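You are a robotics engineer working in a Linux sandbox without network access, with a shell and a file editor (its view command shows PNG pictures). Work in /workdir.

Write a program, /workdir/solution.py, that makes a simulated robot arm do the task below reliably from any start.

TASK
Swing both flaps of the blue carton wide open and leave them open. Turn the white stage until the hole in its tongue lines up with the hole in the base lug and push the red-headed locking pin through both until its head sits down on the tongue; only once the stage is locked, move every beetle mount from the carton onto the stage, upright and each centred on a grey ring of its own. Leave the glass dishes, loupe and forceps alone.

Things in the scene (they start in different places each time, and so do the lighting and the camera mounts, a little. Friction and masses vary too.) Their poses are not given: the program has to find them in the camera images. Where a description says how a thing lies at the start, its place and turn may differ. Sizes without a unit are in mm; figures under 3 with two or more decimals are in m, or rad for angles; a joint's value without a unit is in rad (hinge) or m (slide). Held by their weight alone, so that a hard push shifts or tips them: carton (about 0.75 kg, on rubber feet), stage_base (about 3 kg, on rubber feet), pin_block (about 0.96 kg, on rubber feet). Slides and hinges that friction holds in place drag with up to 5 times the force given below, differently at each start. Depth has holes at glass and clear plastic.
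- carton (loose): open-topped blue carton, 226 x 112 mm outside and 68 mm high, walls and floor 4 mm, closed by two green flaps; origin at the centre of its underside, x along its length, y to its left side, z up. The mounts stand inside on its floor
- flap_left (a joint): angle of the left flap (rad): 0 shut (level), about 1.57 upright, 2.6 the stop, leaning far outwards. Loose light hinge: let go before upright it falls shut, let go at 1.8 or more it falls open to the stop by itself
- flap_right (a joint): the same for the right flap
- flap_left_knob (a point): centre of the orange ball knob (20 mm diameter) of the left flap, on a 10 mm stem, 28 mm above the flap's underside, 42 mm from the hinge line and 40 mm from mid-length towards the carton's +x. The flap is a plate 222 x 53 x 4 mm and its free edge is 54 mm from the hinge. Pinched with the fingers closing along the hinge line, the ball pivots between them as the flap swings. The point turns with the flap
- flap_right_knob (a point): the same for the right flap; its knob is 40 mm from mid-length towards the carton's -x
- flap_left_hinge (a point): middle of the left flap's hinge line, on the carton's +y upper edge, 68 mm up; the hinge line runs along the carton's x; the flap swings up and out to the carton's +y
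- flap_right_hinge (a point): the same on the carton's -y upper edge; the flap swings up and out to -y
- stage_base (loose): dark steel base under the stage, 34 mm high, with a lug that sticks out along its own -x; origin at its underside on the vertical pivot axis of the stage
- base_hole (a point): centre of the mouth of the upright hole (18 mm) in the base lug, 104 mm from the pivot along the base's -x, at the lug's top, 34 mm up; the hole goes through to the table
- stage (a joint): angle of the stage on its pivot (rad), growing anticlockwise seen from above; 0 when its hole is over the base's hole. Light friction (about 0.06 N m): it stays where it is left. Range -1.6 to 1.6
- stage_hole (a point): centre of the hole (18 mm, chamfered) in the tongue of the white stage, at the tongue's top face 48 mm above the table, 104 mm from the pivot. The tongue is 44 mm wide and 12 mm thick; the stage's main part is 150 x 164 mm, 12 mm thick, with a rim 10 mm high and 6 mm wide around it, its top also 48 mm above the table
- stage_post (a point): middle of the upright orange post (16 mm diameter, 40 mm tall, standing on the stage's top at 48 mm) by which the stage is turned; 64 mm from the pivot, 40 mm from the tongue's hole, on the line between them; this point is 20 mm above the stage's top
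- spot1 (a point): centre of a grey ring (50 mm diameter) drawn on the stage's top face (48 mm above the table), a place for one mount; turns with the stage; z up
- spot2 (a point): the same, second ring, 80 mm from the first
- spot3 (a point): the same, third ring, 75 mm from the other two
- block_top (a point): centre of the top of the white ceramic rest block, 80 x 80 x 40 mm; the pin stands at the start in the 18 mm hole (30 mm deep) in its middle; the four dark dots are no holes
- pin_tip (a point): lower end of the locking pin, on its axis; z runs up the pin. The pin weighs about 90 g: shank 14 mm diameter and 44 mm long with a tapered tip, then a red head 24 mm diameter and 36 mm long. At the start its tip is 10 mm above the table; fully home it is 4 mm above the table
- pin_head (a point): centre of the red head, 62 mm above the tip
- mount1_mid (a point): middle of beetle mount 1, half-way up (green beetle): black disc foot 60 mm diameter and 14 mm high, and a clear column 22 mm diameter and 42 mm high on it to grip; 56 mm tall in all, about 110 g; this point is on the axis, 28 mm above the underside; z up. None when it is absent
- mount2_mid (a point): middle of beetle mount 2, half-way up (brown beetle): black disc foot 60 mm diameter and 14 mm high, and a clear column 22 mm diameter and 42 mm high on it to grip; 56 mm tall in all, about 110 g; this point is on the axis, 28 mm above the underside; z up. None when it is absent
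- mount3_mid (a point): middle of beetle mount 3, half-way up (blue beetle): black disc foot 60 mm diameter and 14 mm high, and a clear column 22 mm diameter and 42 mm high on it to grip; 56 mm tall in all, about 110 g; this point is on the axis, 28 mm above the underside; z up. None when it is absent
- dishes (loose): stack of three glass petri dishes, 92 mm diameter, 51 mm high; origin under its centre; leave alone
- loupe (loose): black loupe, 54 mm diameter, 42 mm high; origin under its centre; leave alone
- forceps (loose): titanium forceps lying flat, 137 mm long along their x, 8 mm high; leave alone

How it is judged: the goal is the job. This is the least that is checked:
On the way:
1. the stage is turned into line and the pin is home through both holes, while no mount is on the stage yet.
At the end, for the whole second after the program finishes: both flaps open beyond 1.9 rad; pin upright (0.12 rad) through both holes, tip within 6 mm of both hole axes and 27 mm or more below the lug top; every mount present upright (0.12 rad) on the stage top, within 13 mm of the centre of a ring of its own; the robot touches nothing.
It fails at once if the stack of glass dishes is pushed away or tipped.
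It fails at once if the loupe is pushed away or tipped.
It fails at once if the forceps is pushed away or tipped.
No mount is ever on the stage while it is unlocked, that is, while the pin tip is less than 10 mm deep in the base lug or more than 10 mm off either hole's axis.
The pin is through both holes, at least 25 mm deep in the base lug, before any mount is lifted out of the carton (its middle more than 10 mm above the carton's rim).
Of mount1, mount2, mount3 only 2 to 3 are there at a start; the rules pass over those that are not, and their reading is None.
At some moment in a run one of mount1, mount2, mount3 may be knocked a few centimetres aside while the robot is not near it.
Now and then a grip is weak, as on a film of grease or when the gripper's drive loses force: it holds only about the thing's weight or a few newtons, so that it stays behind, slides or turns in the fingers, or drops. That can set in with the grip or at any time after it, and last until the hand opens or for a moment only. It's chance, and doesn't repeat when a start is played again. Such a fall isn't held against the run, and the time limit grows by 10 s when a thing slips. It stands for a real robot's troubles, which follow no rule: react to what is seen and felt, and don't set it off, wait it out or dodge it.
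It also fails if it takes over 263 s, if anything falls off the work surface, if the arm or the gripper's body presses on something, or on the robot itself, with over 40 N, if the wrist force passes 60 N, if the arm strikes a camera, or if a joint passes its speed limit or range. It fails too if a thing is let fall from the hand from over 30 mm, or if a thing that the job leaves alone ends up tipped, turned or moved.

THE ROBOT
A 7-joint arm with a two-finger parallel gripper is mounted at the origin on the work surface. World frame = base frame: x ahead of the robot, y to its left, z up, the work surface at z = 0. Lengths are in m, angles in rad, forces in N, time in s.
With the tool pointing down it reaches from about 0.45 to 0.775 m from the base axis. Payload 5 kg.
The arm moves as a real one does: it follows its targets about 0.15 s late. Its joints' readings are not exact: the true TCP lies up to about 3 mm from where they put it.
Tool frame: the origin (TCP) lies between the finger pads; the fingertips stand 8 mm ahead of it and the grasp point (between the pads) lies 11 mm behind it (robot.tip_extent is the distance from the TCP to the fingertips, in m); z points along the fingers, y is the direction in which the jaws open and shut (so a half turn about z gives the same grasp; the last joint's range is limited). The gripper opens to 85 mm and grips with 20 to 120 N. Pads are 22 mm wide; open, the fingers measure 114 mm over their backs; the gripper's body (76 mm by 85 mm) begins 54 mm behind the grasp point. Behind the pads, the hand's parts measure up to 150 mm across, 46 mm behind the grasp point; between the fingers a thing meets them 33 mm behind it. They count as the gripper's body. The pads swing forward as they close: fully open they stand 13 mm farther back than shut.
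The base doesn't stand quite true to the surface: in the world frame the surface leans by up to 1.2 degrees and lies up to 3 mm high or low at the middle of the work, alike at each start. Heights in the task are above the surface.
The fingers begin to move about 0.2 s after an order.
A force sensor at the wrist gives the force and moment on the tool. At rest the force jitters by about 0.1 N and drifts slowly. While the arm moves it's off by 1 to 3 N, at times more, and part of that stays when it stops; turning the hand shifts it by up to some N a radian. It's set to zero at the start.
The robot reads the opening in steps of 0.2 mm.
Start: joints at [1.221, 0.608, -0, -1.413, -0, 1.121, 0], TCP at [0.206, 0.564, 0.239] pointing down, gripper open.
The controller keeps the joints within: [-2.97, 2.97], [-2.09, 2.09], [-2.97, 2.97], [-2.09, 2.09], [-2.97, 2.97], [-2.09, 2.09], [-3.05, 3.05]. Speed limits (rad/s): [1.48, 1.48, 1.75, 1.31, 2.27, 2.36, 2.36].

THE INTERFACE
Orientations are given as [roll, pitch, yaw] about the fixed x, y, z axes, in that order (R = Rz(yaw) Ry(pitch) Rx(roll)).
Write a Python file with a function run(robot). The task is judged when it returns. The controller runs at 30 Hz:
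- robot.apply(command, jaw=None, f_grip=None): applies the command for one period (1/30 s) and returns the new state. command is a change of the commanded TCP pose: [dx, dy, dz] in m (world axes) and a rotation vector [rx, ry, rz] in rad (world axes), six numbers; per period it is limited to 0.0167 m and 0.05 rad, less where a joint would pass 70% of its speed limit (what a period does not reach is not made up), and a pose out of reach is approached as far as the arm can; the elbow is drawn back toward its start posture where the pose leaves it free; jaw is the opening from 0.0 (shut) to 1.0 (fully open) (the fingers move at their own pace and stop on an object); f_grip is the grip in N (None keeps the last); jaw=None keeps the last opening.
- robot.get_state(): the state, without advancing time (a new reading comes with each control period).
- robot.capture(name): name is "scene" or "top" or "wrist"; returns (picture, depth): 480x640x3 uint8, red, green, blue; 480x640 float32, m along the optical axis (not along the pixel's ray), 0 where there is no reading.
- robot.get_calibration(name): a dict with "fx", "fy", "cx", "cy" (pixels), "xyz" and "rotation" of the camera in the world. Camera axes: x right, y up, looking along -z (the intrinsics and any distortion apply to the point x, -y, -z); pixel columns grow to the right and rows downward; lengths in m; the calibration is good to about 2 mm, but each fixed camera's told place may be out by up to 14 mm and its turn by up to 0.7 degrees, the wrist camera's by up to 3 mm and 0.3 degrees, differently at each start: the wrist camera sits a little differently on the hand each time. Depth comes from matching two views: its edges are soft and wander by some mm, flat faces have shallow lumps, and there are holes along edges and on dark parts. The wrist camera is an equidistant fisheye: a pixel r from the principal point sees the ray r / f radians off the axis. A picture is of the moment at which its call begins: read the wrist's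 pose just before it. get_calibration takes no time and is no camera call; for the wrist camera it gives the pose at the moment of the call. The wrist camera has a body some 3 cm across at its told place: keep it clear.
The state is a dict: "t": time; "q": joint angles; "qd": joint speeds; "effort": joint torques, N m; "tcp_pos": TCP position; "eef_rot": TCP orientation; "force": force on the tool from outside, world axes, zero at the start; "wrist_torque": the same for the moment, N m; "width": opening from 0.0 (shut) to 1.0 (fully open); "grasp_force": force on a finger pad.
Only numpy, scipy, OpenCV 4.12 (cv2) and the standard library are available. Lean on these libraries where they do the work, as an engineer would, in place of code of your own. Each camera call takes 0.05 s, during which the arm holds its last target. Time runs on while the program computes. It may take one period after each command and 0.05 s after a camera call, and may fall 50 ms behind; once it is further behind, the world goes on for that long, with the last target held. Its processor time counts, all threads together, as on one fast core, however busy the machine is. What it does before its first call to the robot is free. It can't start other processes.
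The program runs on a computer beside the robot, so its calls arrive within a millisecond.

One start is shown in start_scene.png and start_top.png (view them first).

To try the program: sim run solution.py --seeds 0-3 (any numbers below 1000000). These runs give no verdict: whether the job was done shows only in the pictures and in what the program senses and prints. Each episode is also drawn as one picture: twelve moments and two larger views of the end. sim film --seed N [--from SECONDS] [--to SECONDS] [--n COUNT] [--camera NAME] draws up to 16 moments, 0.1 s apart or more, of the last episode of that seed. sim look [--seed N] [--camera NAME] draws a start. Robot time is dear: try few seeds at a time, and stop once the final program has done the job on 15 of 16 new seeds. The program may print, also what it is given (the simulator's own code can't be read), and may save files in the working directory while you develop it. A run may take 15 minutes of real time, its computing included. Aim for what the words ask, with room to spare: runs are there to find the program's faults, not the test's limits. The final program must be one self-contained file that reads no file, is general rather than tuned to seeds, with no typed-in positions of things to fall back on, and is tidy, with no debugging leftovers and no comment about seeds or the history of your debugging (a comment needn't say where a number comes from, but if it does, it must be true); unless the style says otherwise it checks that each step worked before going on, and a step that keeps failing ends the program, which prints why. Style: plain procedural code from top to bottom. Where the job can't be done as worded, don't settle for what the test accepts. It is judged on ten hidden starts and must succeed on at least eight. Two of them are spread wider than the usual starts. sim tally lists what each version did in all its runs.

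View /workdir/start_scene.png

View /workdir/start_top.png

```bash
cd /workdir; ls -la; sim --help; sim run --help; sim film --help; sim look --help; nproc; python3 -c "import matplotlib; print(matplotlib.__version__)"; python3 --version
```

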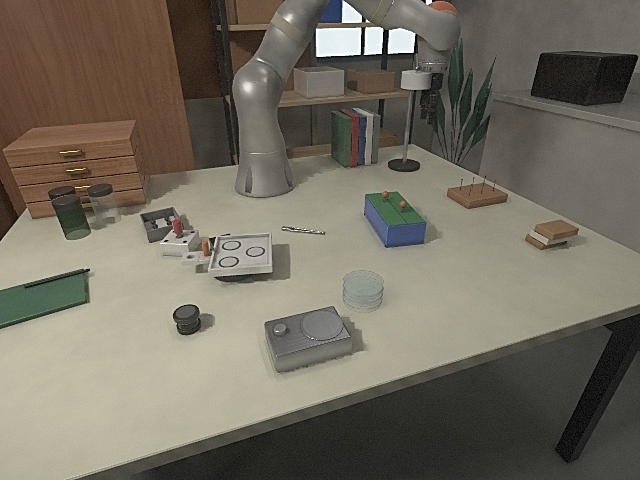

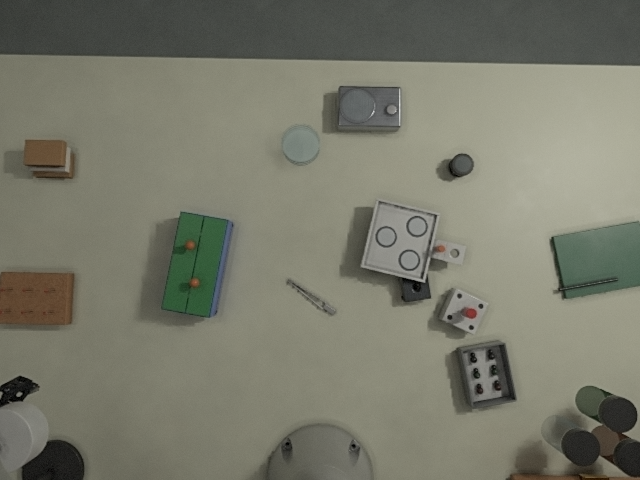

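```text
total 788
drwxr-xr-x  3 agent agent   4096 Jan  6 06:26 .
drwxr-xr-x 23 root  root    4096 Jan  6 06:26 ..
drwxr-xr-x  2 agent agent   4096 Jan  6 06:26 pics
-rw-r--r--  1 agent agent 434914 Jan  1  1970 start_scene.png
-rw-r--r--  1 agent agent 353672 Jan  1  1970 start_top.png
usage: sim [-h] {run,look,film,tally} ...

positional arguments:
  {run,look,film,tally}

options:
  -h, --help            show this help message and exit
usage: sim run [-h] [--seeds SEEDS] [--film] program

positional arguments:
  program

options:
  -h, --help     show this help message and exit
  --seeds SEEDS
  --film
usage: sim film [-h] [--seed SEED] [--from START] [--to STOP] [--n N]
                [--camera CAMERA]

options:
  -h, --help       show this help message and exit
  --seed SEED
  --from START
  --to STOP
  --n N
  --camera CAMERA
usage: sim look [-h] [--seed SEED] [--camera CAMERA]

options:
  -h, --help       show this help message and exit
  --seed SEED
  --camera CAMERA
4
Python 3.13.15
Traceback (most recent call last):
  File "<string>", line 1, in <module>
    import matplotlib; print(matplotlib.__version__)
    ^^^^^^^^^^^^^^^^^
ModuleNotFoundError: No module named 'matplotlib'
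```

```bash
cd /workdir; for s in 1 2 3 4 5 6 7 8; do sim look --seed $s --camera top; done; ls pics; python3 -c "import cv2, scipy, numpy; print(cv2.__version__, scipy.__version__, numpy.__version__)"; sim tally
```

```text
picture: /workdir/pics/look_1.png
picture: /workdir/pics/look_2.png
picture: /workdir/pics/look_3.png
picture: /workdir/pics/look_4.png
picture: /workdir/pics/look_5.png
picture: /workdir/pics/look_6.png
picture: /workdir/pics/look_7.png
picture: /workdir/pics/look_8.png
look_1.png
look_2.png
look_3.png
look_4.png
look_5.png
look_6.png
look_7.png
look_8.png
4.12.0 1.16.1 2.3.5
no runs yet
```

```bash
cd /workdir; python3 -c "
import cv2,numpy as np
im=[cv2.imread(f'pics/look_{i}.png') for i in range(1,9)]
print(im[0].shape)
im=[cv2.resize(i,(640,480)) for i in im]
cv2.imwrite('m.png',np.vstack([np.hstack(im[0:3]),np.hstack(im[3:6]),np.hstack(im[6:8]+[im[0]*0])]))"
```

View /workdir/m.png

```text
(480, 640, 3)
```

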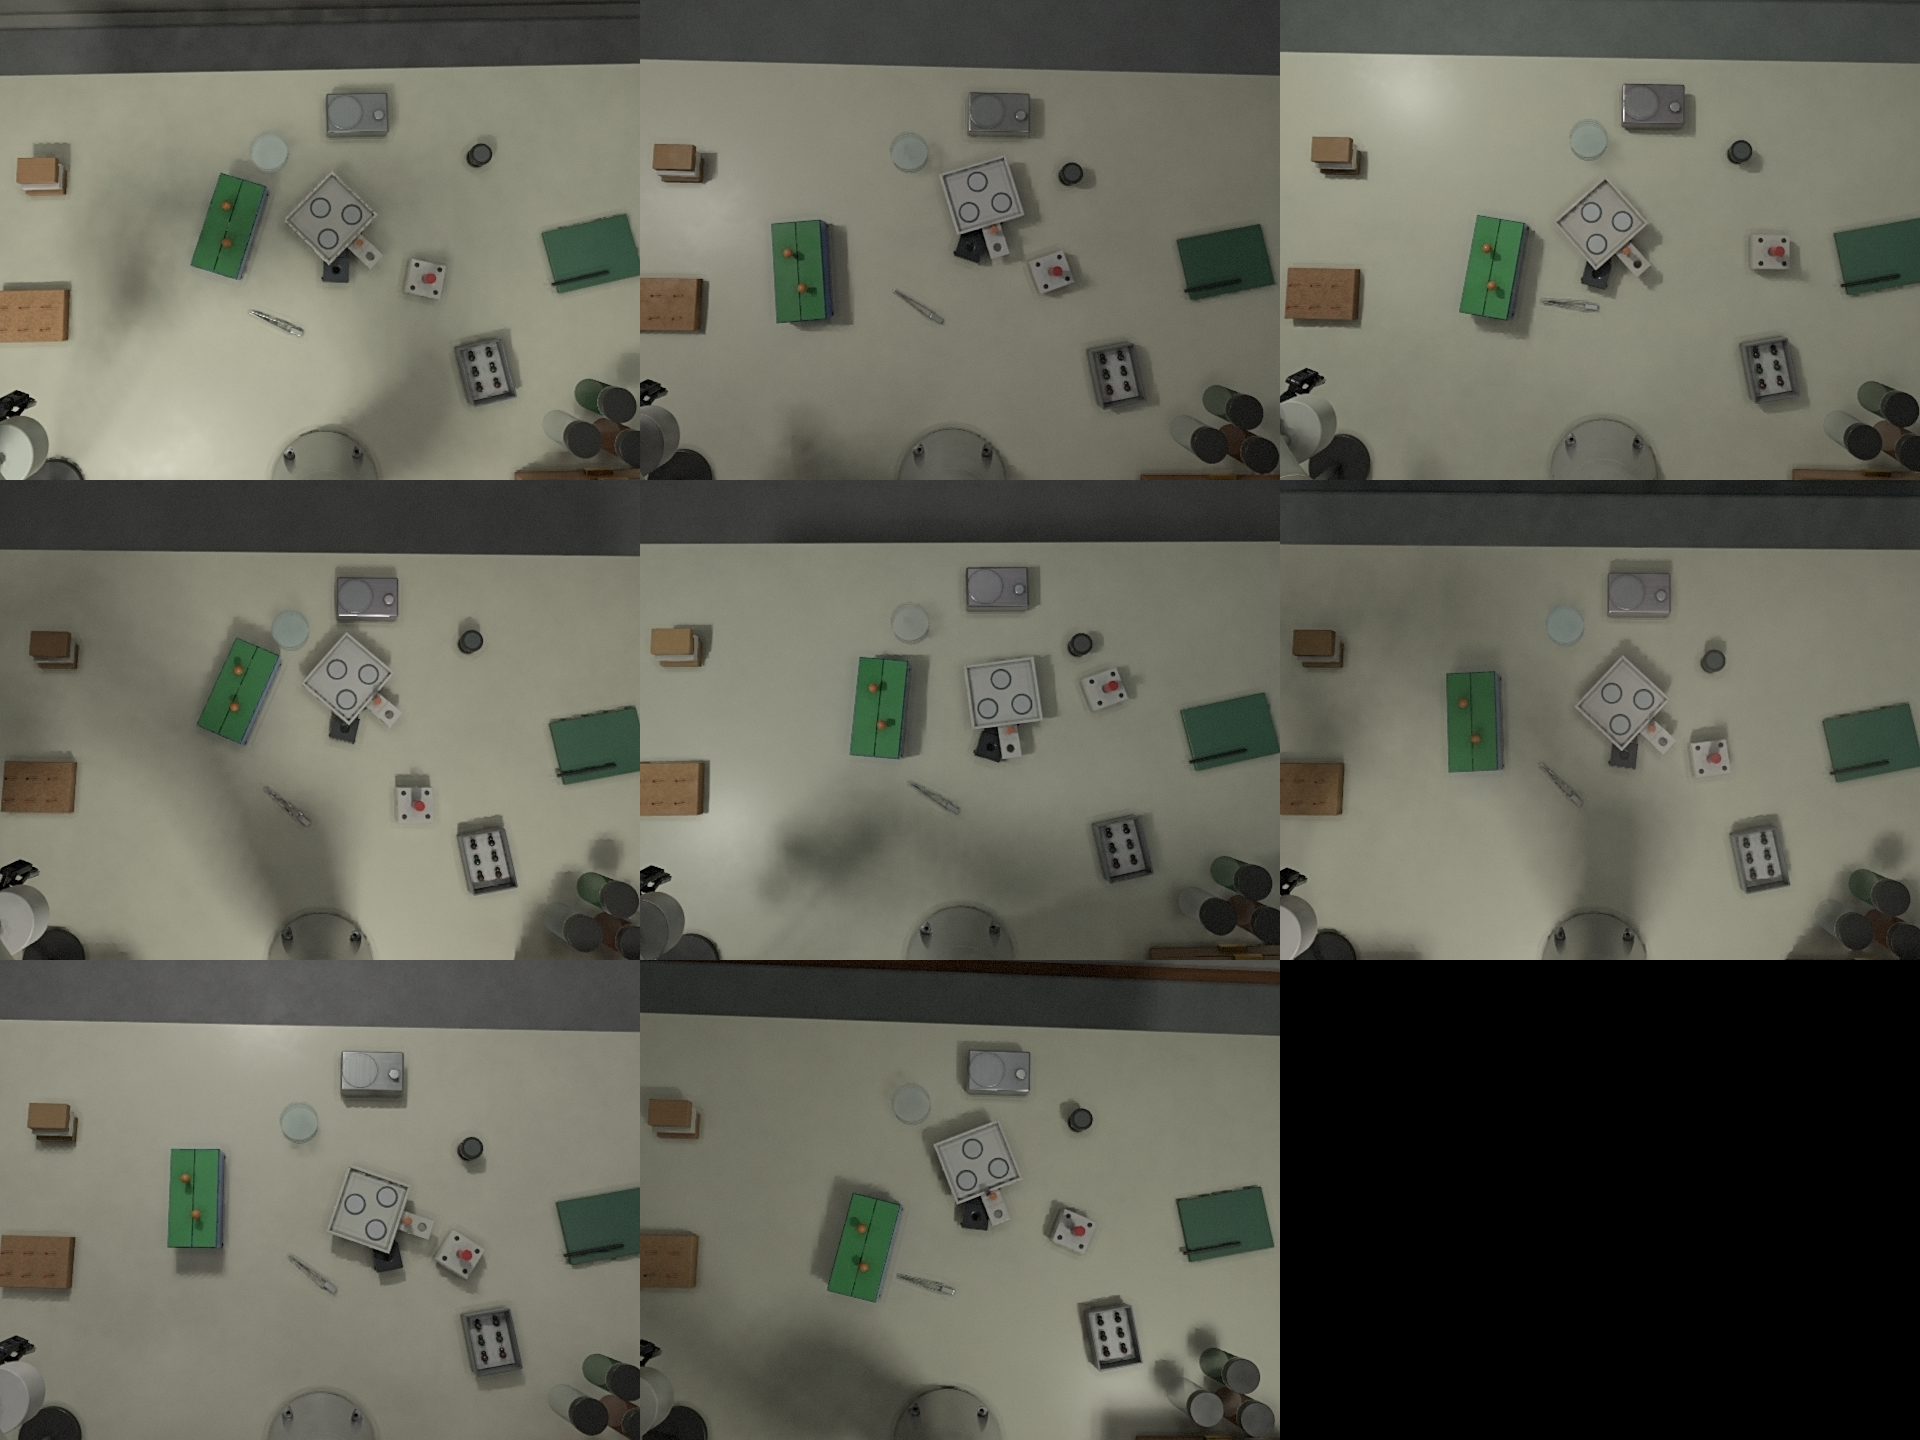

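```bash
cd /workdir; mkdir -p d; cat > probe.py <<'E'
import numpy as np, cv2, pickle
from scipy.spatial.transform import Rotation as Rot
def run(robot):
    s=robot.get_state(); print(s); print(robot.tip_extent); print([a for a in dir(robot) if not a.startswith('_')])
    out={}
    def cap(n,k):
        c=robot.get_calibration(n); st=robot.get_state(); im,d=robot.capture(n); out[k]=(c,im,d,st); cv2.imwrite(f'd/p_{k}.png',im[...,::-1])
    for n in ('scene','top','wrist'):
        print(n,robot.get_calibration(n)); cap(n,n)
    P=np.array(s['tcp_pos']); R=Rot.from_euler('xyz',s['eef_rot']) if np.size(s['eef_rot'])==3 else Rot.from_matrix(np.array(s['eef_rot']).reshape(3,3))
    def go(p,yaw):
        nonlocal P,R
        Rt=Rot.from_euler('z',yaw)*Rot.from_euler('x',np.pi)
        dp=np.array(p)-P; dr=(Rt*R.inv()).as_rotvec()
        n=int(max(np.linalg.norm(dp)/0.007,np.linalg.norm(dr)/0.025))+1
        for i in range(n): robot.apply(np.r_[dp,dr]/n)
        for i in range(15): st=robot.apply(np.zeros(6))
        P=np.array(p);R=Rt
        print(p,yaw,st['t'],st['tcp_pos'],st['eef_rot'],np.round(st['q'],2),st['force'])
    y0=R.as_euler('xyz')[2]
    print(y0)
    yaw=y0-1.221
    go([0.55,0.22,0.25],yaw); cap('wrist','w1')
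    go([0.55,-0.05,0.25],yaw); cap('wrist','w2')
    go([0.52,-0.05,0.17],yaw); cap('wrist','w3')
    go([0.52,-0.22,0.17],yaw); cap('wrist','w4'); cap('top','top2')
    pickle.dump(out,open('d/probe.pkl','wb'))
E
sim run probe.py --seeds 1
```

```text
seed 1: ran (8.65 s, 0.05 s of it while the program computed)
  peaks (forces smoothed over 0.04 s; joint_speed as a share of its limit): {'wrist_N': 2.51, 'joint_speed': 0.28}
  printed:
    {'t': 0.0, 'q': array([ 1.22100034e+00,  6.07800805e-01,  2.78444963e-07, -1.41320065e+00,
            4.53567984e-07,  1.12060024e+00, -5.49041519e-07]), 'qd': array([-0.00067523,  0.00017843,  0.00088977,  0.00088721,  0.00013741,
            0.00023071,  0.00033356]), 'effort': array([ 5.37816027e-01, -5.86137338e+01, -2.19563938e-01,  2.37172642e+01,
           -6.10086244e-01,  4.41945740e-02,  1.23244895e-02]), 'tcp_pos': array([0.20561904, 0.56365364, 0.23932038]), 'eef_rot': array([-3.14159209e+00,  9.03868939e-06,  1.22100092e+00]), 'force': array([0., 0., 0.]), 'wrist_torque': array([ 0.00235451, -0.00538702,  0.0015938 ]), 'grasp_force': 0.0, 'width': 0.9992740046838406}
    0.008
    ['IKError', 'apply', 'capture', 'get_calibration', 'get_state', 'tip_extent']
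    scene {'fx': 376.91337020288404, 'fy': 376.91337020288404, 'cx': 315.40063699642764, 'cy': 234.42874309667184, 'xyz': array([ 1.39264217, -0.25722175,  0.53178292]), 'rotation': array([ 1.08018219, -0.02629069,  1.24250903])}
    top {'fx': 513.2161749283671, 'fy': 513.2161749283671, 'cx': 309.78285680756204, 'cy': 229.26243333403352, 'xyz': array([0.4330582 , 0.01866016, 1.23413147]), 'rotation': array([ 0.11969948,  0.01850434, -1.59043077])}
    wrist {'fx': 371.64829954431775, 'fy': 371.64829954431775, 'cx': 314.77645706189065, 'cy': 243.61734152490232, 'xyz': array([0.22294049, 0.63911946, 0.37452085]), 'rotation': array([-0.30444167, -0.00036949, -0.34846278])}
    1.2210009170279
    [0.55, 0.22, 0.25] 9.170278998382742e-07 3.0333 [0.54995768 0.22003788 0.24999042] [3.14158144e+00 8.90095008e-06 1.54920235e-04] [ 0.53  0.59 -0.22 -1.43  0.13  1.14  0.29] [-0.37174521  0.27655539  0.03052829]
    [0.55, -0.05, 0.25] 9.170278998382742e-07 4.8833 [ 0.54999918 -0.04994578  0.24999674] [ 3.14158841e+00  8.63064174e-06 -3.10733322e-05] [ 0.03  0.5  -0.17 -1.57  0.09  1.08 -0.16] [-0.47230358  0.08689276 -0.11578494]
    [0.52, -0.05, 0.17] 9.170278998382742e-07 5.8667 [ 0.52001498 -0.04999997  0.17005024] [-3.14159098e+00  3.11725166e-05 -3.45751978e-06] [-0.01  0.55 -0.11 -1.73  0.08  0.87 -0.16] [-0.25070449  0.10288418  0.16020604]
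    [0.52, -0.22, 0.17] 9.170278998382742e-07 7.25 [ 0.51999888 -0.21994487  0.1699968 ] [ 3.14158636e+00 -1.48999390e-06 -2.58302028e-05] [-0.34  0.62 -0.09 -1.59  0.06  0.93 -0.45] [-0.57792936 -0.00896549  0.0367171 ]
seed 1 drawn, picture: /workdir/pics/film_1_1.png
1 run
```

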